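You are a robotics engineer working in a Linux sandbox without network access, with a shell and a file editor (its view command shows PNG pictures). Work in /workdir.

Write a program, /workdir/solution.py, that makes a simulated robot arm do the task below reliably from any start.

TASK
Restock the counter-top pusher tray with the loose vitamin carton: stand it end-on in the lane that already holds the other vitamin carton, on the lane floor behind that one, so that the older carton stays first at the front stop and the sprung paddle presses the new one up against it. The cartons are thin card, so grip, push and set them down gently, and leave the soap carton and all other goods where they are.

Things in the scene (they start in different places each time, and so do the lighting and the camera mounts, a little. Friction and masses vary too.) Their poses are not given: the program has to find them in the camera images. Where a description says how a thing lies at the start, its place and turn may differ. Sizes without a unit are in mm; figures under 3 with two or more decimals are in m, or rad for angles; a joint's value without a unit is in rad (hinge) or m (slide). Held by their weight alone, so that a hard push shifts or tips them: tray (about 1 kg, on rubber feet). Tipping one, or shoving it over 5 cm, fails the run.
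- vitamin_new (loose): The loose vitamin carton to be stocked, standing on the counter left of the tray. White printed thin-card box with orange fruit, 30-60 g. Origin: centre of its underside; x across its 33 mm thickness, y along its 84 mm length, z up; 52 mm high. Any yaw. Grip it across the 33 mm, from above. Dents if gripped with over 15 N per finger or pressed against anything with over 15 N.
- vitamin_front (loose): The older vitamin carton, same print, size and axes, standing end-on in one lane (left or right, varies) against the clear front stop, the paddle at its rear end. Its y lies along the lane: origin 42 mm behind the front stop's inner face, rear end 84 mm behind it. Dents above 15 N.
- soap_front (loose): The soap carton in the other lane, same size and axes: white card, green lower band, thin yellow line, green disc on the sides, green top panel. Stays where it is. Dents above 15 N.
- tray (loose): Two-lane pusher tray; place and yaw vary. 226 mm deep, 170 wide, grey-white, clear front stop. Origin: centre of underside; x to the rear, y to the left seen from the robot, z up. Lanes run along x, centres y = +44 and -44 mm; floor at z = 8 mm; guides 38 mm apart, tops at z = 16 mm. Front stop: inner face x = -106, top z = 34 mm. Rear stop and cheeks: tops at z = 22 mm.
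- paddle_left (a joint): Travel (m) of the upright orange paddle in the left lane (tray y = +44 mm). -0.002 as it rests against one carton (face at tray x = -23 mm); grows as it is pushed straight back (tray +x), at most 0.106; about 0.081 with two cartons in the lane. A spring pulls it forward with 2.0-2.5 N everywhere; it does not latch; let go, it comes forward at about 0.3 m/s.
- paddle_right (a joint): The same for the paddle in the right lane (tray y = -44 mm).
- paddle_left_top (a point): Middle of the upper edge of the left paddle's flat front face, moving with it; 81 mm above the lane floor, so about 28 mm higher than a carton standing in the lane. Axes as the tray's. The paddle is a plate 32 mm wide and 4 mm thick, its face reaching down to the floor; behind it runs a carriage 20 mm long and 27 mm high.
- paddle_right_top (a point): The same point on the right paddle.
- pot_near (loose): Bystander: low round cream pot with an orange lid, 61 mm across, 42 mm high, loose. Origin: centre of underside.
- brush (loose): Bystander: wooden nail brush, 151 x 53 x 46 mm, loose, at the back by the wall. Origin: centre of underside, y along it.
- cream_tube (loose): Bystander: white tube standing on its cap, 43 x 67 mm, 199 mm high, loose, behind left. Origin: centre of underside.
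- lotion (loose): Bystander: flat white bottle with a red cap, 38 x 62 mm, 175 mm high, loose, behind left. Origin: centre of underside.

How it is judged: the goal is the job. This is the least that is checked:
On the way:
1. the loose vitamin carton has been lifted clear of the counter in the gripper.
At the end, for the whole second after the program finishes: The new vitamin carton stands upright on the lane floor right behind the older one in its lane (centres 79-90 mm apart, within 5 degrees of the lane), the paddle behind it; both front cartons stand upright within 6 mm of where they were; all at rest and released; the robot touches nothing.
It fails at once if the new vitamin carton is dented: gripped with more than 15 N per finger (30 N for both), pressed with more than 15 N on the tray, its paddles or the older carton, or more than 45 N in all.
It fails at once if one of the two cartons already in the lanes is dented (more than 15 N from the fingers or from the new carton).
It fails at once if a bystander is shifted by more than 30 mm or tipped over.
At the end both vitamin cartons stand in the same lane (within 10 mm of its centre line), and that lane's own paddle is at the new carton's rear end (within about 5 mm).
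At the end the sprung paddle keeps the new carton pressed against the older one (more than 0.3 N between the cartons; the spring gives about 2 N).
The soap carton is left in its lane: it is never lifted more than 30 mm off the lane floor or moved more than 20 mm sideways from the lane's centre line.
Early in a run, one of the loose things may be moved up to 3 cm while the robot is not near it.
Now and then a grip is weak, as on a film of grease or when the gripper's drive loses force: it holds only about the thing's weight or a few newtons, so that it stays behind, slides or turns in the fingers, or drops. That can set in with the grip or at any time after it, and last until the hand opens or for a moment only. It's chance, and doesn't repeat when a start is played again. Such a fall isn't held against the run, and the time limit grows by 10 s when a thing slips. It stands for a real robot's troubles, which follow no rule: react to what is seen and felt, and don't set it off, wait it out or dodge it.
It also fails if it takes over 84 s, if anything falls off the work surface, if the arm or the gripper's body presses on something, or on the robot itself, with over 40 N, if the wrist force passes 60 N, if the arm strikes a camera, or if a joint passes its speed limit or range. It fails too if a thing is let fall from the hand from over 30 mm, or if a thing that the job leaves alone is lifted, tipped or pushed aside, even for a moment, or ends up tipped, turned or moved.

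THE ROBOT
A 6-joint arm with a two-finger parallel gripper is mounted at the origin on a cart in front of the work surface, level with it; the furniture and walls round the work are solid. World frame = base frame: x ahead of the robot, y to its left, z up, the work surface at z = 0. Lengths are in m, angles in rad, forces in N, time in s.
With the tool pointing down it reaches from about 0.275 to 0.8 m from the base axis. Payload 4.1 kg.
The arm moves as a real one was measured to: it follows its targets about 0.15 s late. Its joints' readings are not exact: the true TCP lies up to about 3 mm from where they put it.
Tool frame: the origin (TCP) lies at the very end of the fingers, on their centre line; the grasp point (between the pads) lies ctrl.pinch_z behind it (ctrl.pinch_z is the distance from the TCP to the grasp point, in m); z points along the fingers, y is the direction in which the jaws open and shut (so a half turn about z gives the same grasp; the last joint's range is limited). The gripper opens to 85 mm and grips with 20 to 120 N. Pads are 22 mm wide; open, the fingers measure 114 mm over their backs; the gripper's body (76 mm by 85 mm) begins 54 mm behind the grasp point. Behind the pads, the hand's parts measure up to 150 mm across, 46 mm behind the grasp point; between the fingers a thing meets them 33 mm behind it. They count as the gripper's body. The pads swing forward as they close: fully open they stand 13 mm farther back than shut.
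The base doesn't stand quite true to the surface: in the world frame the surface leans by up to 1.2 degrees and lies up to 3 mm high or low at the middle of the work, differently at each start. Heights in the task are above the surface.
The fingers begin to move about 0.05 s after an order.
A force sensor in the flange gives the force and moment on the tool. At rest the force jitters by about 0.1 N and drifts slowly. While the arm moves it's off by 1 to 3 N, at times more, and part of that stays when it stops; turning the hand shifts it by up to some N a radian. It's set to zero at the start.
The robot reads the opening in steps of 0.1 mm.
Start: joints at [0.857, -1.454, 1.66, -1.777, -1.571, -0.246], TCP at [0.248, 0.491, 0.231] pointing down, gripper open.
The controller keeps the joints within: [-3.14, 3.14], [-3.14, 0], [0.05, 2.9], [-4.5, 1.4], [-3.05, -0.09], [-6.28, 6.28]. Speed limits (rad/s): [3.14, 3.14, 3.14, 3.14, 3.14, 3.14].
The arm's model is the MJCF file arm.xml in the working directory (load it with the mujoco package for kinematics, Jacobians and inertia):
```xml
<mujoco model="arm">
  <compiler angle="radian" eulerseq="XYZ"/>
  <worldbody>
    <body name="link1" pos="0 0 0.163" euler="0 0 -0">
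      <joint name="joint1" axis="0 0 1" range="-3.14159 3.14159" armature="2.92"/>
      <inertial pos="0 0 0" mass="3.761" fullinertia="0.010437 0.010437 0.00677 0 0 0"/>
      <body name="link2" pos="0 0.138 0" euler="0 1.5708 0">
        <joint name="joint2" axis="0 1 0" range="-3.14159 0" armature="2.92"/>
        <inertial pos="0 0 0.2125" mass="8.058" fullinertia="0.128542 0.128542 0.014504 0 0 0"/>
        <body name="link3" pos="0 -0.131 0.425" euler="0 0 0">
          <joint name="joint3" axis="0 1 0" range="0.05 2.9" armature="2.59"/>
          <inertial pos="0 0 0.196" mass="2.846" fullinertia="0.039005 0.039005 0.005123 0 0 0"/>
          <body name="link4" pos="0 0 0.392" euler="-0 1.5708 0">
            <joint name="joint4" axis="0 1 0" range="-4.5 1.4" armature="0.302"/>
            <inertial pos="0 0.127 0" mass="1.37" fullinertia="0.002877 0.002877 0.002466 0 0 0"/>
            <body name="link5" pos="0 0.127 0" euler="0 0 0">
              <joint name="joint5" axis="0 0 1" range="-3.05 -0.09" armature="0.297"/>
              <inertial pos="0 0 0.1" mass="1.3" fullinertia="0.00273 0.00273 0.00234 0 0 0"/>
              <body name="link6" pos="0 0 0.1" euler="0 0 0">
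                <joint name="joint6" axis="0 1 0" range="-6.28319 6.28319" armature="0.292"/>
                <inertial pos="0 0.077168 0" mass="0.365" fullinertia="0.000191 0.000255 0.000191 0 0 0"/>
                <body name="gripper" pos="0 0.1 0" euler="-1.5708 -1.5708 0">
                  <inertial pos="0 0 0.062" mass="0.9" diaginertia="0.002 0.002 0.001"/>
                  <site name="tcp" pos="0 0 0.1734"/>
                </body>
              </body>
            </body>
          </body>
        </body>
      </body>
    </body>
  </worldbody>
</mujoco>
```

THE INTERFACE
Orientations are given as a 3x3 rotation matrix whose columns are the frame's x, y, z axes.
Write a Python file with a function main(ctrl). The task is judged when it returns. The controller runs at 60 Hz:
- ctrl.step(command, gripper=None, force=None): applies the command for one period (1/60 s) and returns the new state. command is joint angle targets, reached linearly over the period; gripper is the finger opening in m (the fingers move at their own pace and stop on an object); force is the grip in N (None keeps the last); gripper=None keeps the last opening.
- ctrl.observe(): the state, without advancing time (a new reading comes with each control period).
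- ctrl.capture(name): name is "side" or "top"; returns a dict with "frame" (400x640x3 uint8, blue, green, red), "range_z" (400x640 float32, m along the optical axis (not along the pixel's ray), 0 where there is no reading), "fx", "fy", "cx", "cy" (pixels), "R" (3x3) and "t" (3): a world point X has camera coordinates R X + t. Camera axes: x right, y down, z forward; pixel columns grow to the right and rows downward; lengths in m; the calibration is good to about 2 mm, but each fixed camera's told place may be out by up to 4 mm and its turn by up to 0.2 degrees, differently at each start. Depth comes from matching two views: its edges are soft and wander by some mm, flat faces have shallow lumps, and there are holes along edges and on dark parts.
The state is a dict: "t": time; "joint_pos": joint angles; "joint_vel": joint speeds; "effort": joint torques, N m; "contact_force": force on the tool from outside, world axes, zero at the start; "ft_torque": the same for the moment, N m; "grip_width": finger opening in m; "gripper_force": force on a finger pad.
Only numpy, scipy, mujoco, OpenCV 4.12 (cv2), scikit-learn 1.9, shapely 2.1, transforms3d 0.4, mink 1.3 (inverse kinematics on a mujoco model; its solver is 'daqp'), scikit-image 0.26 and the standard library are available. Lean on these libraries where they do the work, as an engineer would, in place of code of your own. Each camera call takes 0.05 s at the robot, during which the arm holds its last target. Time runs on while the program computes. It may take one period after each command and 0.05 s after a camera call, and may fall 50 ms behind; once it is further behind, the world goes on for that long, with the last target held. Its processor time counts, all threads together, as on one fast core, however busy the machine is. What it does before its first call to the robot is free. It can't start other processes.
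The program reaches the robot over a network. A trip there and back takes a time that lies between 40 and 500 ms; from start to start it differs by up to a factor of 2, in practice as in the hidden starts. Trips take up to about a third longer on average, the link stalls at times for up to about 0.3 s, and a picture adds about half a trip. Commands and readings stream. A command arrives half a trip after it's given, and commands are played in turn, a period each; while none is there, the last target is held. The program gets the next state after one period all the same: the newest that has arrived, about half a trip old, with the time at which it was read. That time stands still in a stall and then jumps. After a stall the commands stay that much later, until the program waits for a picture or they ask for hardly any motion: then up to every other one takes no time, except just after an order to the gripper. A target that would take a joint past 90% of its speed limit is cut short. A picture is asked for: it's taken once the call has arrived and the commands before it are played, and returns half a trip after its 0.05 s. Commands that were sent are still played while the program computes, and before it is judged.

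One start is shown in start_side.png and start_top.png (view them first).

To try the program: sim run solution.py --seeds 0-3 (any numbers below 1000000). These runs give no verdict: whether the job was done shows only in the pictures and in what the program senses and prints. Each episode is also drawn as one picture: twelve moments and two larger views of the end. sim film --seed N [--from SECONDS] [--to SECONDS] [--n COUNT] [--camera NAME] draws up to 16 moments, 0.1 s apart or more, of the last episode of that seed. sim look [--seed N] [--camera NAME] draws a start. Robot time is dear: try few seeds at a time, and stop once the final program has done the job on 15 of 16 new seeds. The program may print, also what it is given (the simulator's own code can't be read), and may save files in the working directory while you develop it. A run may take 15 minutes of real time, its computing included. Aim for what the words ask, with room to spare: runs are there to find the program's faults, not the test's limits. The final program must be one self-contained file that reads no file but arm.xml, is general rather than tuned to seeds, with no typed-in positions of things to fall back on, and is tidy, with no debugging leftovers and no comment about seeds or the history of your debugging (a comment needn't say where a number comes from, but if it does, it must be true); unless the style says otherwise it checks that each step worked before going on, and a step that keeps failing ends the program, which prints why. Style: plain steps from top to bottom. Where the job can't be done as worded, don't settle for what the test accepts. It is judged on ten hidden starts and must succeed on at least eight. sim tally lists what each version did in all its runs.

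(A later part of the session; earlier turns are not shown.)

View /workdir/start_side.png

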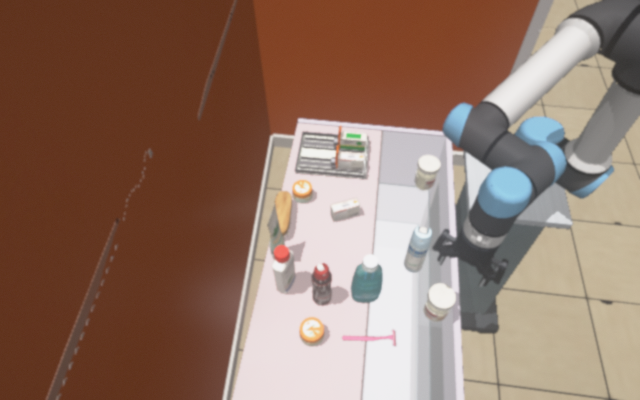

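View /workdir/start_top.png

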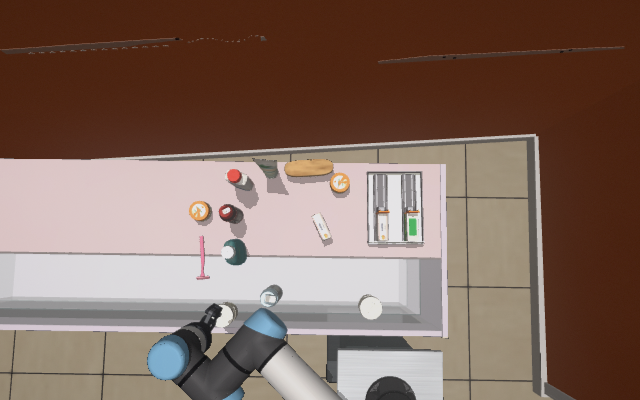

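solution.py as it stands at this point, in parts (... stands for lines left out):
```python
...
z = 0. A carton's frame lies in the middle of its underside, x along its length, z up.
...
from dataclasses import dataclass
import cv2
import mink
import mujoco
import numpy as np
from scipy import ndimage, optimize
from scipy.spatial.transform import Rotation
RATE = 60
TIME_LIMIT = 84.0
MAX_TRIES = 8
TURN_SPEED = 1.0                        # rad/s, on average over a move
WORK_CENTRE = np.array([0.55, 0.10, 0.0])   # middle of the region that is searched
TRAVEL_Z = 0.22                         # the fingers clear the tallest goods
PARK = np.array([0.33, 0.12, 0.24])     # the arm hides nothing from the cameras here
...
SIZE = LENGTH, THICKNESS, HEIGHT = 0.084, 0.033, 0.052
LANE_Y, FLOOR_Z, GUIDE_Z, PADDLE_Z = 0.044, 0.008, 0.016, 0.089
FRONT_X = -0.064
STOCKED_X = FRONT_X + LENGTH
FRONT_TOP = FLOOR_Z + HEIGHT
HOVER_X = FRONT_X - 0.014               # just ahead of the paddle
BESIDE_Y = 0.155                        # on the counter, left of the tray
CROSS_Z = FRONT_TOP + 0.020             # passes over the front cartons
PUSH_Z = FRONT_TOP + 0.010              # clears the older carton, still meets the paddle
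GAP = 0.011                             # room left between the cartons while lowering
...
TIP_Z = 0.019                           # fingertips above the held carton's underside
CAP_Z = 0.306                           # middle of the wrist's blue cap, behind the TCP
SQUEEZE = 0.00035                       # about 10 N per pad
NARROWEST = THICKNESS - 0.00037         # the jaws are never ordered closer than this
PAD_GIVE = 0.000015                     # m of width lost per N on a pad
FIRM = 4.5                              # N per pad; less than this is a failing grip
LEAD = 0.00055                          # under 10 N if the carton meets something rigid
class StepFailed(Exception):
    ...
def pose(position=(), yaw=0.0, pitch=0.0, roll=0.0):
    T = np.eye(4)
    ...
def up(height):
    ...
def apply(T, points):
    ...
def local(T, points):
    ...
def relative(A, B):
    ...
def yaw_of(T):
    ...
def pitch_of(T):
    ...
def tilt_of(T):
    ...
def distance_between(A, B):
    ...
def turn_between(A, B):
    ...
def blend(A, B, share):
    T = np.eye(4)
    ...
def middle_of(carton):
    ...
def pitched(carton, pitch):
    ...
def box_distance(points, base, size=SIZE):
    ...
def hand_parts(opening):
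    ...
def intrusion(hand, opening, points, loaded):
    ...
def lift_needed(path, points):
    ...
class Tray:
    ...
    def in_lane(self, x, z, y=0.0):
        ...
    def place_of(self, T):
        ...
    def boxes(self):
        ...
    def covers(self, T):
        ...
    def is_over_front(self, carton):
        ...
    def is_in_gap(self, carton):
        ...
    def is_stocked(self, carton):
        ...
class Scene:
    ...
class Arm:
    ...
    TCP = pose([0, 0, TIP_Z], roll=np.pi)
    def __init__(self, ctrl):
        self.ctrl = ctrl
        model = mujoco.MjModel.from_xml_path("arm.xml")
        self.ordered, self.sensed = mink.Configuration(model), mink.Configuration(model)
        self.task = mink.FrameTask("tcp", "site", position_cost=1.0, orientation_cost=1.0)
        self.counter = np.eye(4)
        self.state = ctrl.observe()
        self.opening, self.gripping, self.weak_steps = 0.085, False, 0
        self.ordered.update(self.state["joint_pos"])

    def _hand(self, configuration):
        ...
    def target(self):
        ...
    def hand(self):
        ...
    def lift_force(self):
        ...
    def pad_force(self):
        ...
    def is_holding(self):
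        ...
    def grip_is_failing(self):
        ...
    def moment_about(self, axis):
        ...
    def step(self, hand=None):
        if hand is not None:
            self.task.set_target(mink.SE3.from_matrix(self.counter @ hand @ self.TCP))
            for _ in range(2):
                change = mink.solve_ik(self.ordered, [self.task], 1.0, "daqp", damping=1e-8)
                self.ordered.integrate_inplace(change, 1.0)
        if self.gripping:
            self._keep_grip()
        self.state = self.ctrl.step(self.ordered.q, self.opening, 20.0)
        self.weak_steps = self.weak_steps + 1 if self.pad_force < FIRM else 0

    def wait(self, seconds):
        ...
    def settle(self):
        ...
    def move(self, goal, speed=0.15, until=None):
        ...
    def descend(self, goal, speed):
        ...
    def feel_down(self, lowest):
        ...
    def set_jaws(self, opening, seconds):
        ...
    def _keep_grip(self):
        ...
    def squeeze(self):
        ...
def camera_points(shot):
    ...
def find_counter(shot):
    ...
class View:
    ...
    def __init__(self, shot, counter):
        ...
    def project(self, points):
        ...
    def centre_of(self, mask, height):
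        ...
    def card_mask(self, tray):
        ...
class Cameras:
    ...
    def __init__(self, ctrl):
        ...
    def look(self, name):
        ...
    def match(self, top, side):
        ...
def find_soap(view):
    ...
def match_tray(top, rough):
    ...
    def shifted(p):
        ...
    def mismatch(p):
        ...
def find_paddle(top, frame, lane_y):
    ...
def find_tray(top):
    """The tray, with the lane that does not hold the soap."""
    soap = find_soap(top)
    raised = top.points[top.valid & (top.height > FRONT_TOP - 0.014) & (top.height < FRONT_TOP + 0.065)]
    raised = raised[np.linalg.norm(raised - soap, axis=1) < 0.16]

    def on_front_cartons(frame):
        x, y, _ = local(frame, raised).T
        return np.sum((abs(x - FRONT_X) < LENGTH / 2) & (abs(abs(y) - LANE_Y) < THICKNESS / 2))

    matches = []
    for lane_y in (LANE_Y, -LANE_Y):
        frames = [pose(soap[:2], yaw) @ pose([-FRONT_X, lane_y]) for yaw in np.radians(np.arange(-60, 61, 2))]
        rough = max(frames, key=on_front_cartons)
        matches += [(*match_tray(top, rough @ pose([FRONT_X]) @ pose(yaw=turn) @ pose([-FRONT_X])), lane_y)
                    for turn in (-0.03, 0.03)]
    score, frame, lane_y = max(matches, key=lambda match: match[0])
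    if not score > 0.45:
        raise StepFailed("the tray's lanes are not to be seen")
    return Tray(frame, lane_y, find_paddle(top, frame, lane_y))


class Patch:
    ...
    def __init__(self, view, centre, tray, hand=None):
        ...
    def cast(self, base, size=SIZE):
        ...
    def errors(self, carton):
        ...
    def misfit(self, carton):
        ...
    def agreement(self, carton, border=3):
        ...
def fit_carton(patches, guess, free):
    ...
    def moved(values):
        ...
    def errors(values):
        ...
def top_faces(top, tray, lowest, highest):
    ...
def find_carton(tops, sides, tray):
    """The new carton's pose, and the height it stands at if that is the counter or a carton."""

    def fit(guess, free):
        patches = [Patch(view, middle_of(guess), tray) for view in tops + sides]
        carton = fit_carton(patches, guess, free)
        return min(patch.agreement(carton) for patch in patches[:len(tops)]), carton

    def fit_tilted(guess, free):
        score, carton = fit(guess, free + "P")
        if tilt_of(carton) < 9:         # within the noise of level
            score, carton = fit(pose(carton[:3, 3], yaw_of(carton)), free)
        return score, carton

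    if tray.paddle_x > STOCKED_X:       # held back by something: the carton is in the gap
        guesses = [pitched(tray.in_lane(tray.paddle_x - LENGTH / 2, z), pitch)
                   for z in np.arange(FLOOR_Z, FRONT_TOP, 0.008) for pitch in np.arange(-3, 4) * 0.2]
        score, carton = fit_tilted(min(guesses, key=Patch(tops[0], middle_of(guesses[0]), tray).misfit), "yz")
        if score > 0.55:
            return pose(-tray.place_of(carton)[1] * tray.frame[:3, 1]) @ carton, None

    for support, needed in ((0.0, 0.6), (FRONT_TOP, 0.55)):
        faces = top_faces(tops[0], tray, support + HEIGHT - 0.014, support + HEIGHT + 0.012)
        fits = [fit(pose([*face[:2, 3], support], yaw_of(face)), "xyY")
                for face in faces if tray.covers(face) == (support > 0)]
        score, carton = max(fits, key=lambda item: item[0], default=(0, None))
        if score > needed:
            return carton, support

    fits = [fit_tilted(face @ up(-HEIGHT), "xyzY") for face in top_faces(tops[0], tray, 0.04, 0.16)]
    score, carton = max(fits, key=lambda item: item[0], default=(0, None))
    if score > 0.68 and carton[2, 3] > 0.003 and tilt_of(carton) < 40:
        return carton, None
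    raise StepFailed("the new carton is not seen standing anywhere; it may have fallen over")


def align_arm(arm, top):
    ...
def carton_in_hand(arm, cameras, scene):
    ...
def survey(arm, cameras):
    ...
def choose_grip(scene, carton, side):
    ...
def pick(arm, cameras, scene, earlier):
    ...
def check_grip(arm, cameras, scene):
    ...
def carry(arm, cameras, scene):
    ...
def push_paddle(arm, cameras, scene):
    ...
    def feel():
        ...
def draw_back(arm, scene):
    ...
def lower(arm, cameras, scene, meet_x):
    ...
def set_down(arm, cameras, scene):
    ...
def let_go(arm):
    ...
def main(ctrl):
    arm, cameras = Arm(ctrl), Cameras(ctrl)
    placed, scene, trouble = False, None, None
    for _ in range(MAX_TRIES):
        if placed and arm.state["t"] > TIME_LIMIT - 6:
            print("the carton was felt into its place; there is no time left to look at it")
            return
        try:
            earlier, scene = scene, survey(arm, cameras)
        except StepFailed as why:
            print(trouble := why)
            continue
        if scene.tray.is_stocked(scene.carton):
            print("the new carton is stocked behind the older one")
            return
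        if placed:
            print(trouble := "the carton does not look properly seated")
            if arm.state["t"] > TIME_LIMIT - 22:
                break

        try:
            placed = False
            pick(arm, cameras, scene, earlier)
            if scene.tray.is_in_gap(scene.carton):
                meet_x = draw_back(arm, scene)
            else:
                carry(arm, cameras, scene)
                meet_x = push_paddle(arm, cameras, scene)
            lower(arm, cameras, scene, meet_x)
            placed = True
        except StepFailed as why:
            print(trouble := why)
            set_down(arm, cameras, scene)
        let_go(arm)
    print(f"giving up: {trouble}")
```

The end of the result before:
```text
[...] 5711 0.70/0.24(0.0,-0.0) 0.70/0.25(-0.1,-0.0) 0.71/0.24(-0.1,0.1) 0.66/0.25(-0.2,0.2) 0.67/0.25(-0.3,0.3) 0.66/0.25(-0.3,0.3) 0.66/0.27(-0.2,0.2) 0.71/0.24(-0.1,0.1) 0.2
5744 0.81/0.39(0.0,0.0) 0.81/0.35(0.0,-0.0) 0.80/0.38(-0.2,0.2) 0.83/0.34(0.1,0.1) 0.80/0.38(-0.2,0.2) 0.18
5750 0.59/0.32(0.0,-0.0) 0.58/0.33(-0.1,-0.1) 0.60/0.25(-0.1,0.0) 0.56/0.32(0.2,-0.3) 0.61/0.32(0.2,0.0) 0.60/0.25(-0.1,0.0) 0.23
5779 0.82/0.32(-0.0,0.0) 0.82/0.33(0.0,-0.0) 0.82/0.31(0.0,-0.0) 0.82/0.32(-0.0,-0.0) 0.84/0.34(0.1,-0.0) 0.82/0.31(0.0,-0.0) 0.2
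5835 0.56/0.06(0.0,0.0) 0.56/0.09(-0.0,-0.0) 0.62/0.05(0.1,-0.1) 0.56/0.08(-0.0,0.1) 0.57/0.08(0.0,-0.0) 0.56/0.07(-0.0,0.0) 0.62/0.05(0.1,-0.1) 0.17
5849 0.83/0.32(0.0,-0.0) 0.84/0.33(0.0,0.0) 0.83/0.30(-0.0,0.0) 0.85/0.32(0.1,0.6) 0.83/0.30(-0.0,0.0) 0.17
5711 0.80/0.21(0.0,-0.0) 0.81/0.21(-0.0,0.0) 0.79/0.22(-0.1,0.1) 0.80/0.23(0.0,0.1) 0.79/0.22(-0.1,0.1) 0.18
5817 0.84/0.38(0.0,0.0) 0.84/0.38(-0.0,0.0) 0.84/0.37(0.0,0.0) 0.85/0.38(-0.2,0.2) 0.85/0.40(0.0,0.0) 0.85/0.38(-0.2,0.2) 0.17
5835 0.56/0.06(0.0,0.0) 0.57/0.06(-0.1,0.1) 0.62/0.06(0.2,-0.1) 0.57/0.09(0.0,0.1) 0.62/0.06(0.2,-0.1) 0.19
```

```bash
cd /workdir; python - <<'E'
s=open('solution.py').read()
def rep(a,b):
    global s
    assert s.count(a)==1,a
    s=s.replace(a,b)
rep("if not score > 0.45:","if not score > 0.38:")
rep("        self.opening, self.gripping, self.weak_steps = 0.085, False, 0\n","        self.opening, self.gripping = 0.085, False\n        self.weak_steps, self.hardest_grip = 0, 0.0\n")
rep("if self.pad_force < FIRM else 0\n","if self.pad_force < FIRM else 0\n        self.hardest_grip = max(self.hardest_grip, self.pad_force)\n")
rep('''            print("the new carton is stocked behind the older one")''','''            print(f"the new carton is stocked behind the older one; hardest grip {arm.hardest_grip:.1f} N")''')
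rep('''    raise StepFailed("the new carton is not seen standing anywhere; it may have fallen over")''','''    raise StepFailed("the new carton is not seen standing still anywhere")''')
open('solution.py','w').write(s)
E
sim run solution.py --seeds 100-107
```

```text
seed 100: ran (46.41 s, 1.03 s of it while the program computed)
  peaks (forces smoothed over 0.04 s; joint_speed as a share of its limit): {'wrist_N': 6.88, 'joint_speed': 0.48}
  printed:
    the carton has moved
    the new carton is stocked behind the older one; hardest grip 10.5 N
seed 101: ran (49.88 s, 0.99 s of it while the program computed)
  peaks (forces smoothed over 0.04 s; joint_speed as a share of its limit): {'wrist_N': 6.65, 'joint_speed': 0.65}
  printed:
    the carton has moved
    the new carton is stocked behind the older one; hardest grip 10.2 N
seed 102: ran (44.2 s, 1.52 s of it while the program computed)
  peaks (forces smoothed over 0.04 s; joint_speed as a share of its limit): {'wrist_N': 6.79, 'joint_speed': 0.73}
  printed:
    the new carton is not seen standing still anywhere
    the new carton is stocked behind the older one; hardest grip 10.0 N
seed 103: ran (43.03 s, 1.24 s of it while the program computed)
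  peaks (forces smoothed over 0.04 s; joint_speed as a share of its limit): {'wrist_N': 6.88, 'joint_speed': 0.38}
  printed:
    the new carton is not seen standing still anywhere
    the new carton is stocked behind the older one; hardest grip 10.3 N
seed 104: ran (57.36 s, 1.02 s of it while the program computed)
  peaks (forces smoothed over 0.04 s; joint_speed as a share of its limit): {'wrist_N': 6.55, 'joint_speed': 0.56}
  printed:
    the carton has moved
    poor grip: 9.6 N at 33.3 mm
    the new carton is stocked behind the older one; hardest grip 10.1 N
seed 105: ran (44.52 s, 1.31 s of it while the program computed)
  peaks (forces smoothed over 0.04 s; joint_speed as a share of its limit): {'wrist_N': 6.81, 'joint_speed': 0.37}
  printed:
    the new carton is not seen standing still anywhere
    the new carton is stocked behind the older one; hardest grip 10.4 N
seed 106: ran (42.74 s, 0.97 s of it while the program computed)
  peaks (forces smoothed over 0.04 s; joint_speed as a share of its limit): {'wrist_N': 7.11, 'joint_speed': 0.37}
  printed:
    the carton has moved
    the new carton is stocked behind the older one; hardest grip 10.4 N
seed 107: ran (48.92 s, 0.9 s of it while the program computed)
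  peaks (forces smoothed over 0.04 s; joint_speed as a share of its limit): {'wrist_N': 7.38, 'joint_speed': 0.43}
  printed:
    the carton has moved
    the new carton is stocked behind the older one; hardest grip 10.6 N
seed 100 drawn, picture: /workdir/pics/film_64_100.png
seed 101 drawn, picture: /workdir/pics/film_64_101.png
seed 102 drawn, picture: /workdir/pics/film_64_102.png
seed 103 drawn, picture: /workdir/pics/film_64_103.png
seed 104 drawn, picture: /workdir/pics/film_64_104.png
seed 105 drawn, picture: /workdir/pics/film_64_105.png
seed 106 drawn, picture: /workdir/pics/film_64_106.png
seed 107 drawn, picture: /workdir/pics/film_64_107.png
8 run
```

```bash
cd /workdir; sim run solution.py --seeds 108-115; cat > dev/ends.py <<'E'
import cv2,glob,sys,numpy as np
ims=[]
for s in range(int(sys.argv[1]),int(sys.argv[2])+1):
    im=cv2.imread(sorted(glob.glob(f'pics/film_*_{s}.png'))[-1])
    a=cv2.resize(im[60:190,105:215],(260,307),interpolation=cv2.INTER_CUBIC); b=im[795:1055,810:1030]; b=cv2.resize(b,(260,307),interpolation=cv2.INTER_CUBIC)
    c=cv2.resize(im[830:975,320:450],(275,307),interpolation=cv2.INTER_CUBIC); r=np.hstack([a,b,c]); cv2.putText(r,str(s),(4,18),0,.6,(255,255,255),2); ims.append(r)
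cv2.imwrite(sys.argv[3],np.vstack([np.hstack(ims[i:i+2]) for i in range(0,len(ims),2)]))
E
python dev/ends.py 100 107 pics/e1.png; python dev/ends.py 108 115 pics/e2.png
```

View /workdir/pics/e1.png

View /workdir/pics/e2.png

```text
seed 108: ran (48.46 s, 1.0 s of it while the program computed)
  peaks (forces smoothed over 0.04 s; joint_speed as a share of its limit): {'wrist_N': 6.6, 'joint_speed': 0.54}
  printed:
    the carton has moved
    the new carton is stocked behind the older one; hardest grip 10.3 N
seed 109: ran (42.13 s, 1.0 s of it while the program computed)
  peaks (forces smoothed over 0.04 s; joint_speed as a share of its limit): {'wrist_N': 6.39, 'joint_speed': 0.37}
  printed:
    the carton has moved
    the new carton is stocked behind the older one; hardest grip 10.3 N
seed 110: ran (49.22 s, 1.0 s of it while the program computed)
  peaks (forces smoothed over 0.04 s; joint_speed as a share of its limit): {'wrist_N': 7.78, 'joint_speed': 0.47}
  printed:
    the carton has moved
    the new carton is stocked behind the older one; hardest grip 10.1 N
seed 111: ran (45.52 s, 1.02 s of it while the program computed)
  peaks (forces smoothed over 0.04 s; joint_speed as a share of its limit): {'wrist_N': 6.87, 'joint_speed': 0.37}
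  printed:
    the carton has moved
    the new carton is stocked behind the older one; hardest grip 9.9 N
seed 112: ran (46.4 s, 0.93 s of it while the program computed)
  peaks (forces smoothed over 0.04 s; joint_speed as a share of its limit): {'wrist_N': 6.32, 'joint_speed': 0.37}
  printed:
    the carton has moved
    the new carton is stocked behind the older one; hardest grip 10.0 N
seed 113: ran (47.08 s, 1.12 s of it while the program computed)
  peaks (forces smoothed over 0.04 s; joint_speed as a share of its limit): {'wrist_N': 7.13, 'joint_speed': 0.67}
  printed:
    the carton has moved
    the new carton is stocked behind the older one; hardest grip 10.0 N
seed 114: ran (43.03 s, 1.02 s of it while the program computed)
  peaks (forces smoothed over 0.04 s; joint_speed as a share of its limit): {'wrist_N': 8.19, 'joint_speed': 0.37}
  printed:
    the carton has moved
    the new carton is stocked behind the older one; hardest grip 10.3 N
seed 115: ran (45.44 s, 1.04 s of it while the program computed)
  peaks (forces smoothed over 0.04 s; joint_speed as a share of its limit): {'wrist_N': 6.92, 'joint_speed': 0.42}
  printed:
    the carton has moved
    the new carton is stocked behind the older one; hardest grip 11.3 N
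seed 108 drawn, picture: /workdir/pics/film_72_108.png
seed 109 drawn, picture: /workdir/pics/film_72_109.png
seed 110 drawn, picture: /workdir/pics/film_72_110.png
seed 111 drawn, picture: /workdir/pics/film_72_111.png
seed 112 drawn, picture: /workdir/pics/film_72_112.png
seed 113 drawn, picture: /workdir/pics/film_72_113.png
seed 114 drawn, picture: /workdir/pics/film_72_114.png
seed 115 drawn, picture: /workdir/pics/film_72_115.png
8 run
```

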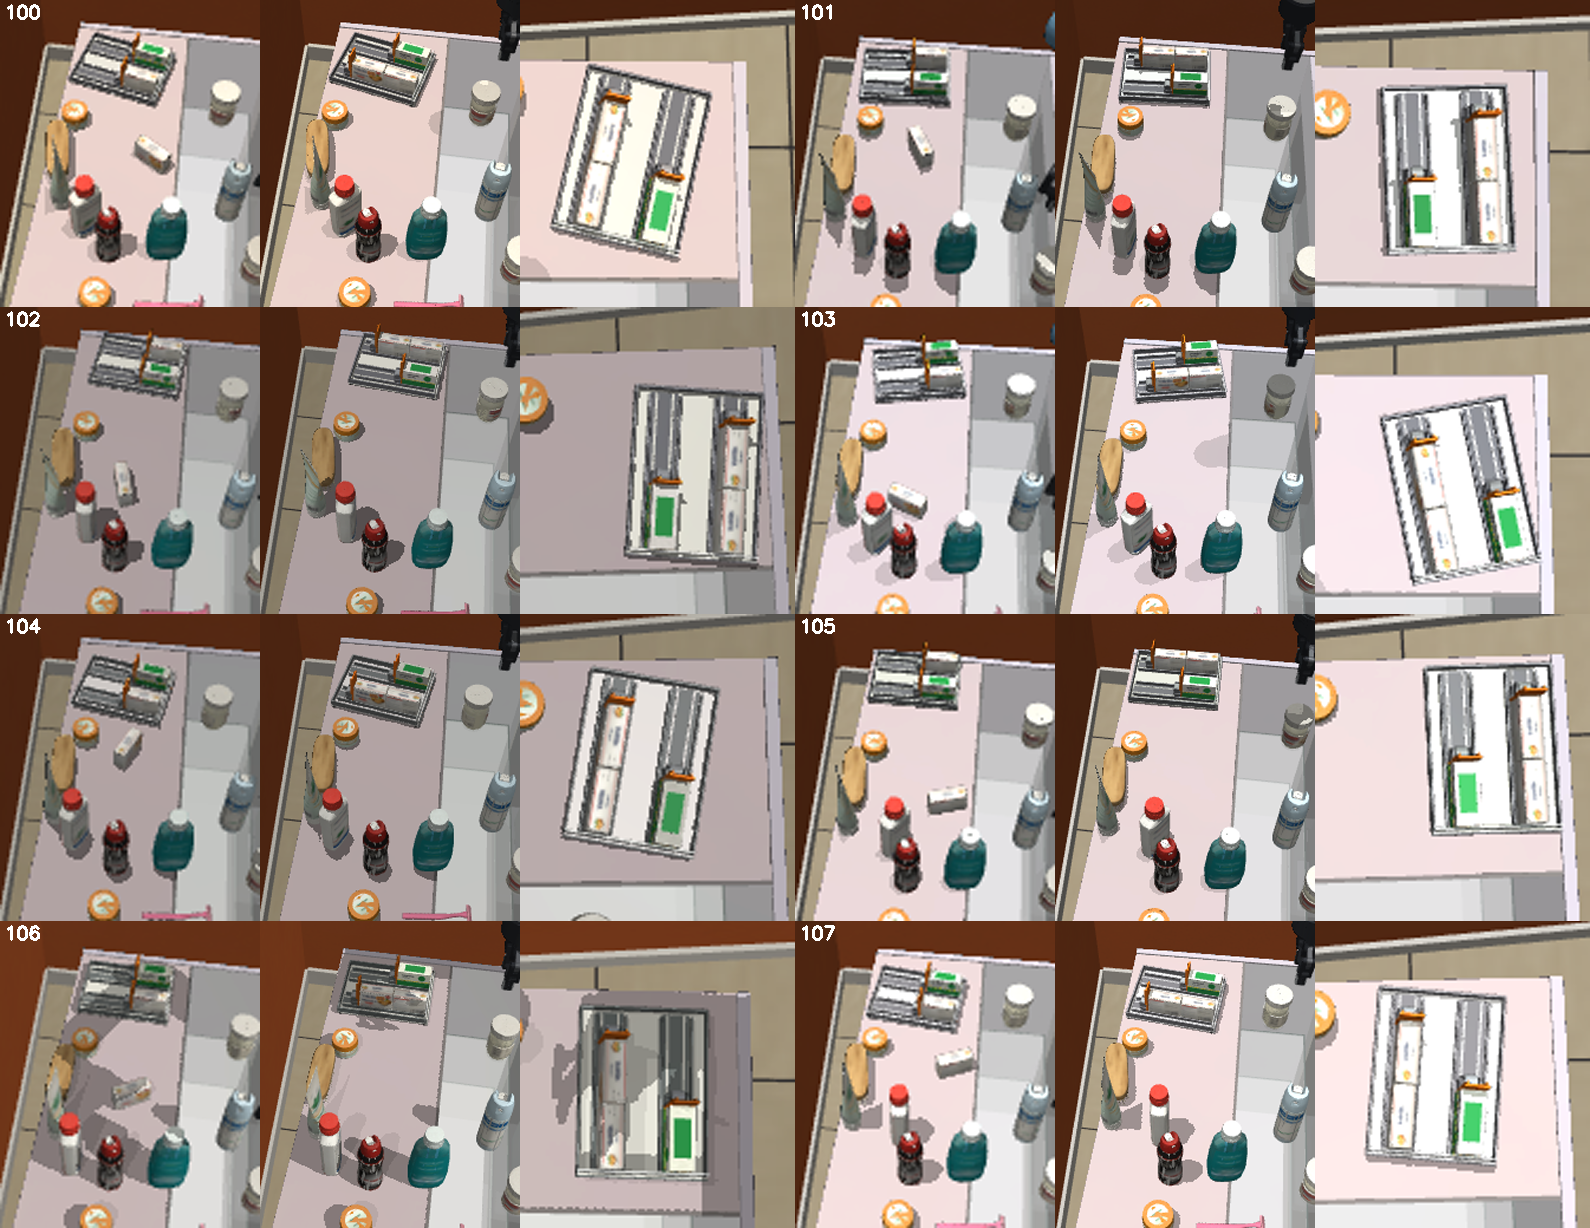

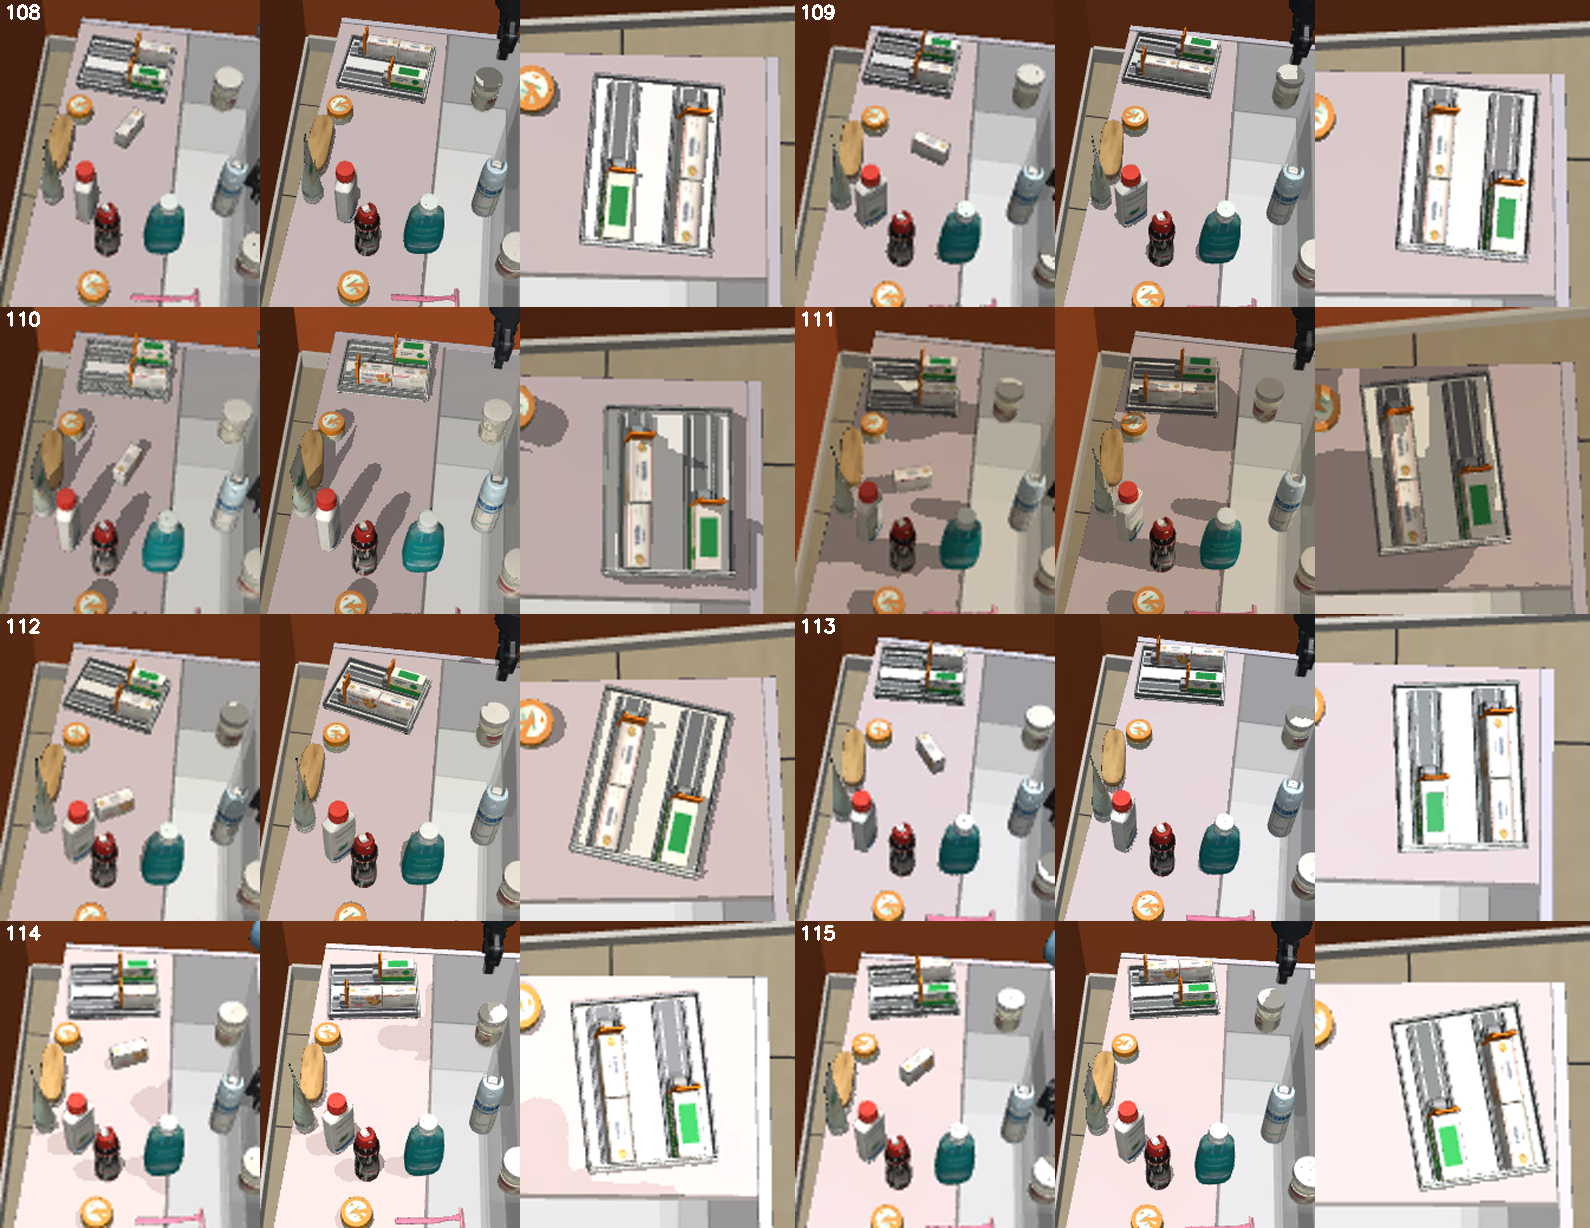

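```bash
cd /workdir; python - <<'E'
import ast,re
s=open('solution.py').read(); t=ast.parse(s)
names=[n.name for n in ast.walk(t) if isinstance(n,(ast.FunctionDef,ast.ClassDef))]+re.findall(r'^([A-Z_]+) =',s,re.M)
print('unused:',[n for n in names if len(re.findall(r'\b'+n+r'\b',s))<2]); print(len(s.splitlines()),'lines', max(map(len,s.splitlines())))
E
grep -n -i -E 'seed|debug|pickle|open\(' solution.py; sim tally | tail -12; rm -rf data dev/lock __pycache__
```

```text
unused: ['main']
870 lines 111
version 2, dev/cap.py: 8 runs, on seeds 4-11; peak wrist force 0 N, highest fall 0 mm, largest shift of a thing to be left alone 0 mm
version 3, dev/exp1.py: 3 runs, on seeds 0-2; peak wrist force 35 N, highest fall 0 mm, largest shift of a thing to be left alone 0 mm
version 4, dev/exp2.py: 2 runs, on seeds 1-2; peak wrist force 59 N, highest fall 0 mm, largest shift of a thing to be left alone 0 mm
version 5, dev/exp3.py: 3 runs, on seeds 1-3; peak wrist force 3 N, highest fall 0 mm, largest shift of a thing to be left alone 0 mm
version 6, dev/run.py: 4 runs, on seeds 0-3; peak wrist force 1 N, highest fall 0 mm, largest shift of a thing to be left alone 0 mm
version 7, dev/run.py: 4 runs, on seeds 0-3; peak wrist force 7 N, highest fall 0 mm, largest shift of a thing to be left alone 0 mm
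version 8, dev/run.py: 8 runs, on seeds 4-11; peak wrist force 7 N, highest fall 0 mm, largest shift of a thing to be left alone 0 mm
version 9, dev/run.py: 8 runs, on seeds 12-19; peak wrist force 8 N, highest fall 45 mm, largest shift of a thing to be left alone 0 mm
version 10, dev/run.py: 8 runs, on seeds 16-23; peak wrist force 10 N, highest fall 21 mm, largest shift of a thing to be left alone 0 mm
version 11, dev/run.py: 1 runs, on seeds 18; peak wrist force 7 N, highest fall 0 mm, largest shift of a thing to be left alone 0 mm
version 12, dev/run.py: 3 runs, on seeds 20-22; peak wrist force 7 N, highest fall 4 mm, largest shift of a thing to be left alone 0 mm
version 13, solution.py as it stands: 16 runs, on seeds 100-115; peak wrist force 8 N, highest fall 0 mm, largest shift of a thing to be left alone 0 mm
```

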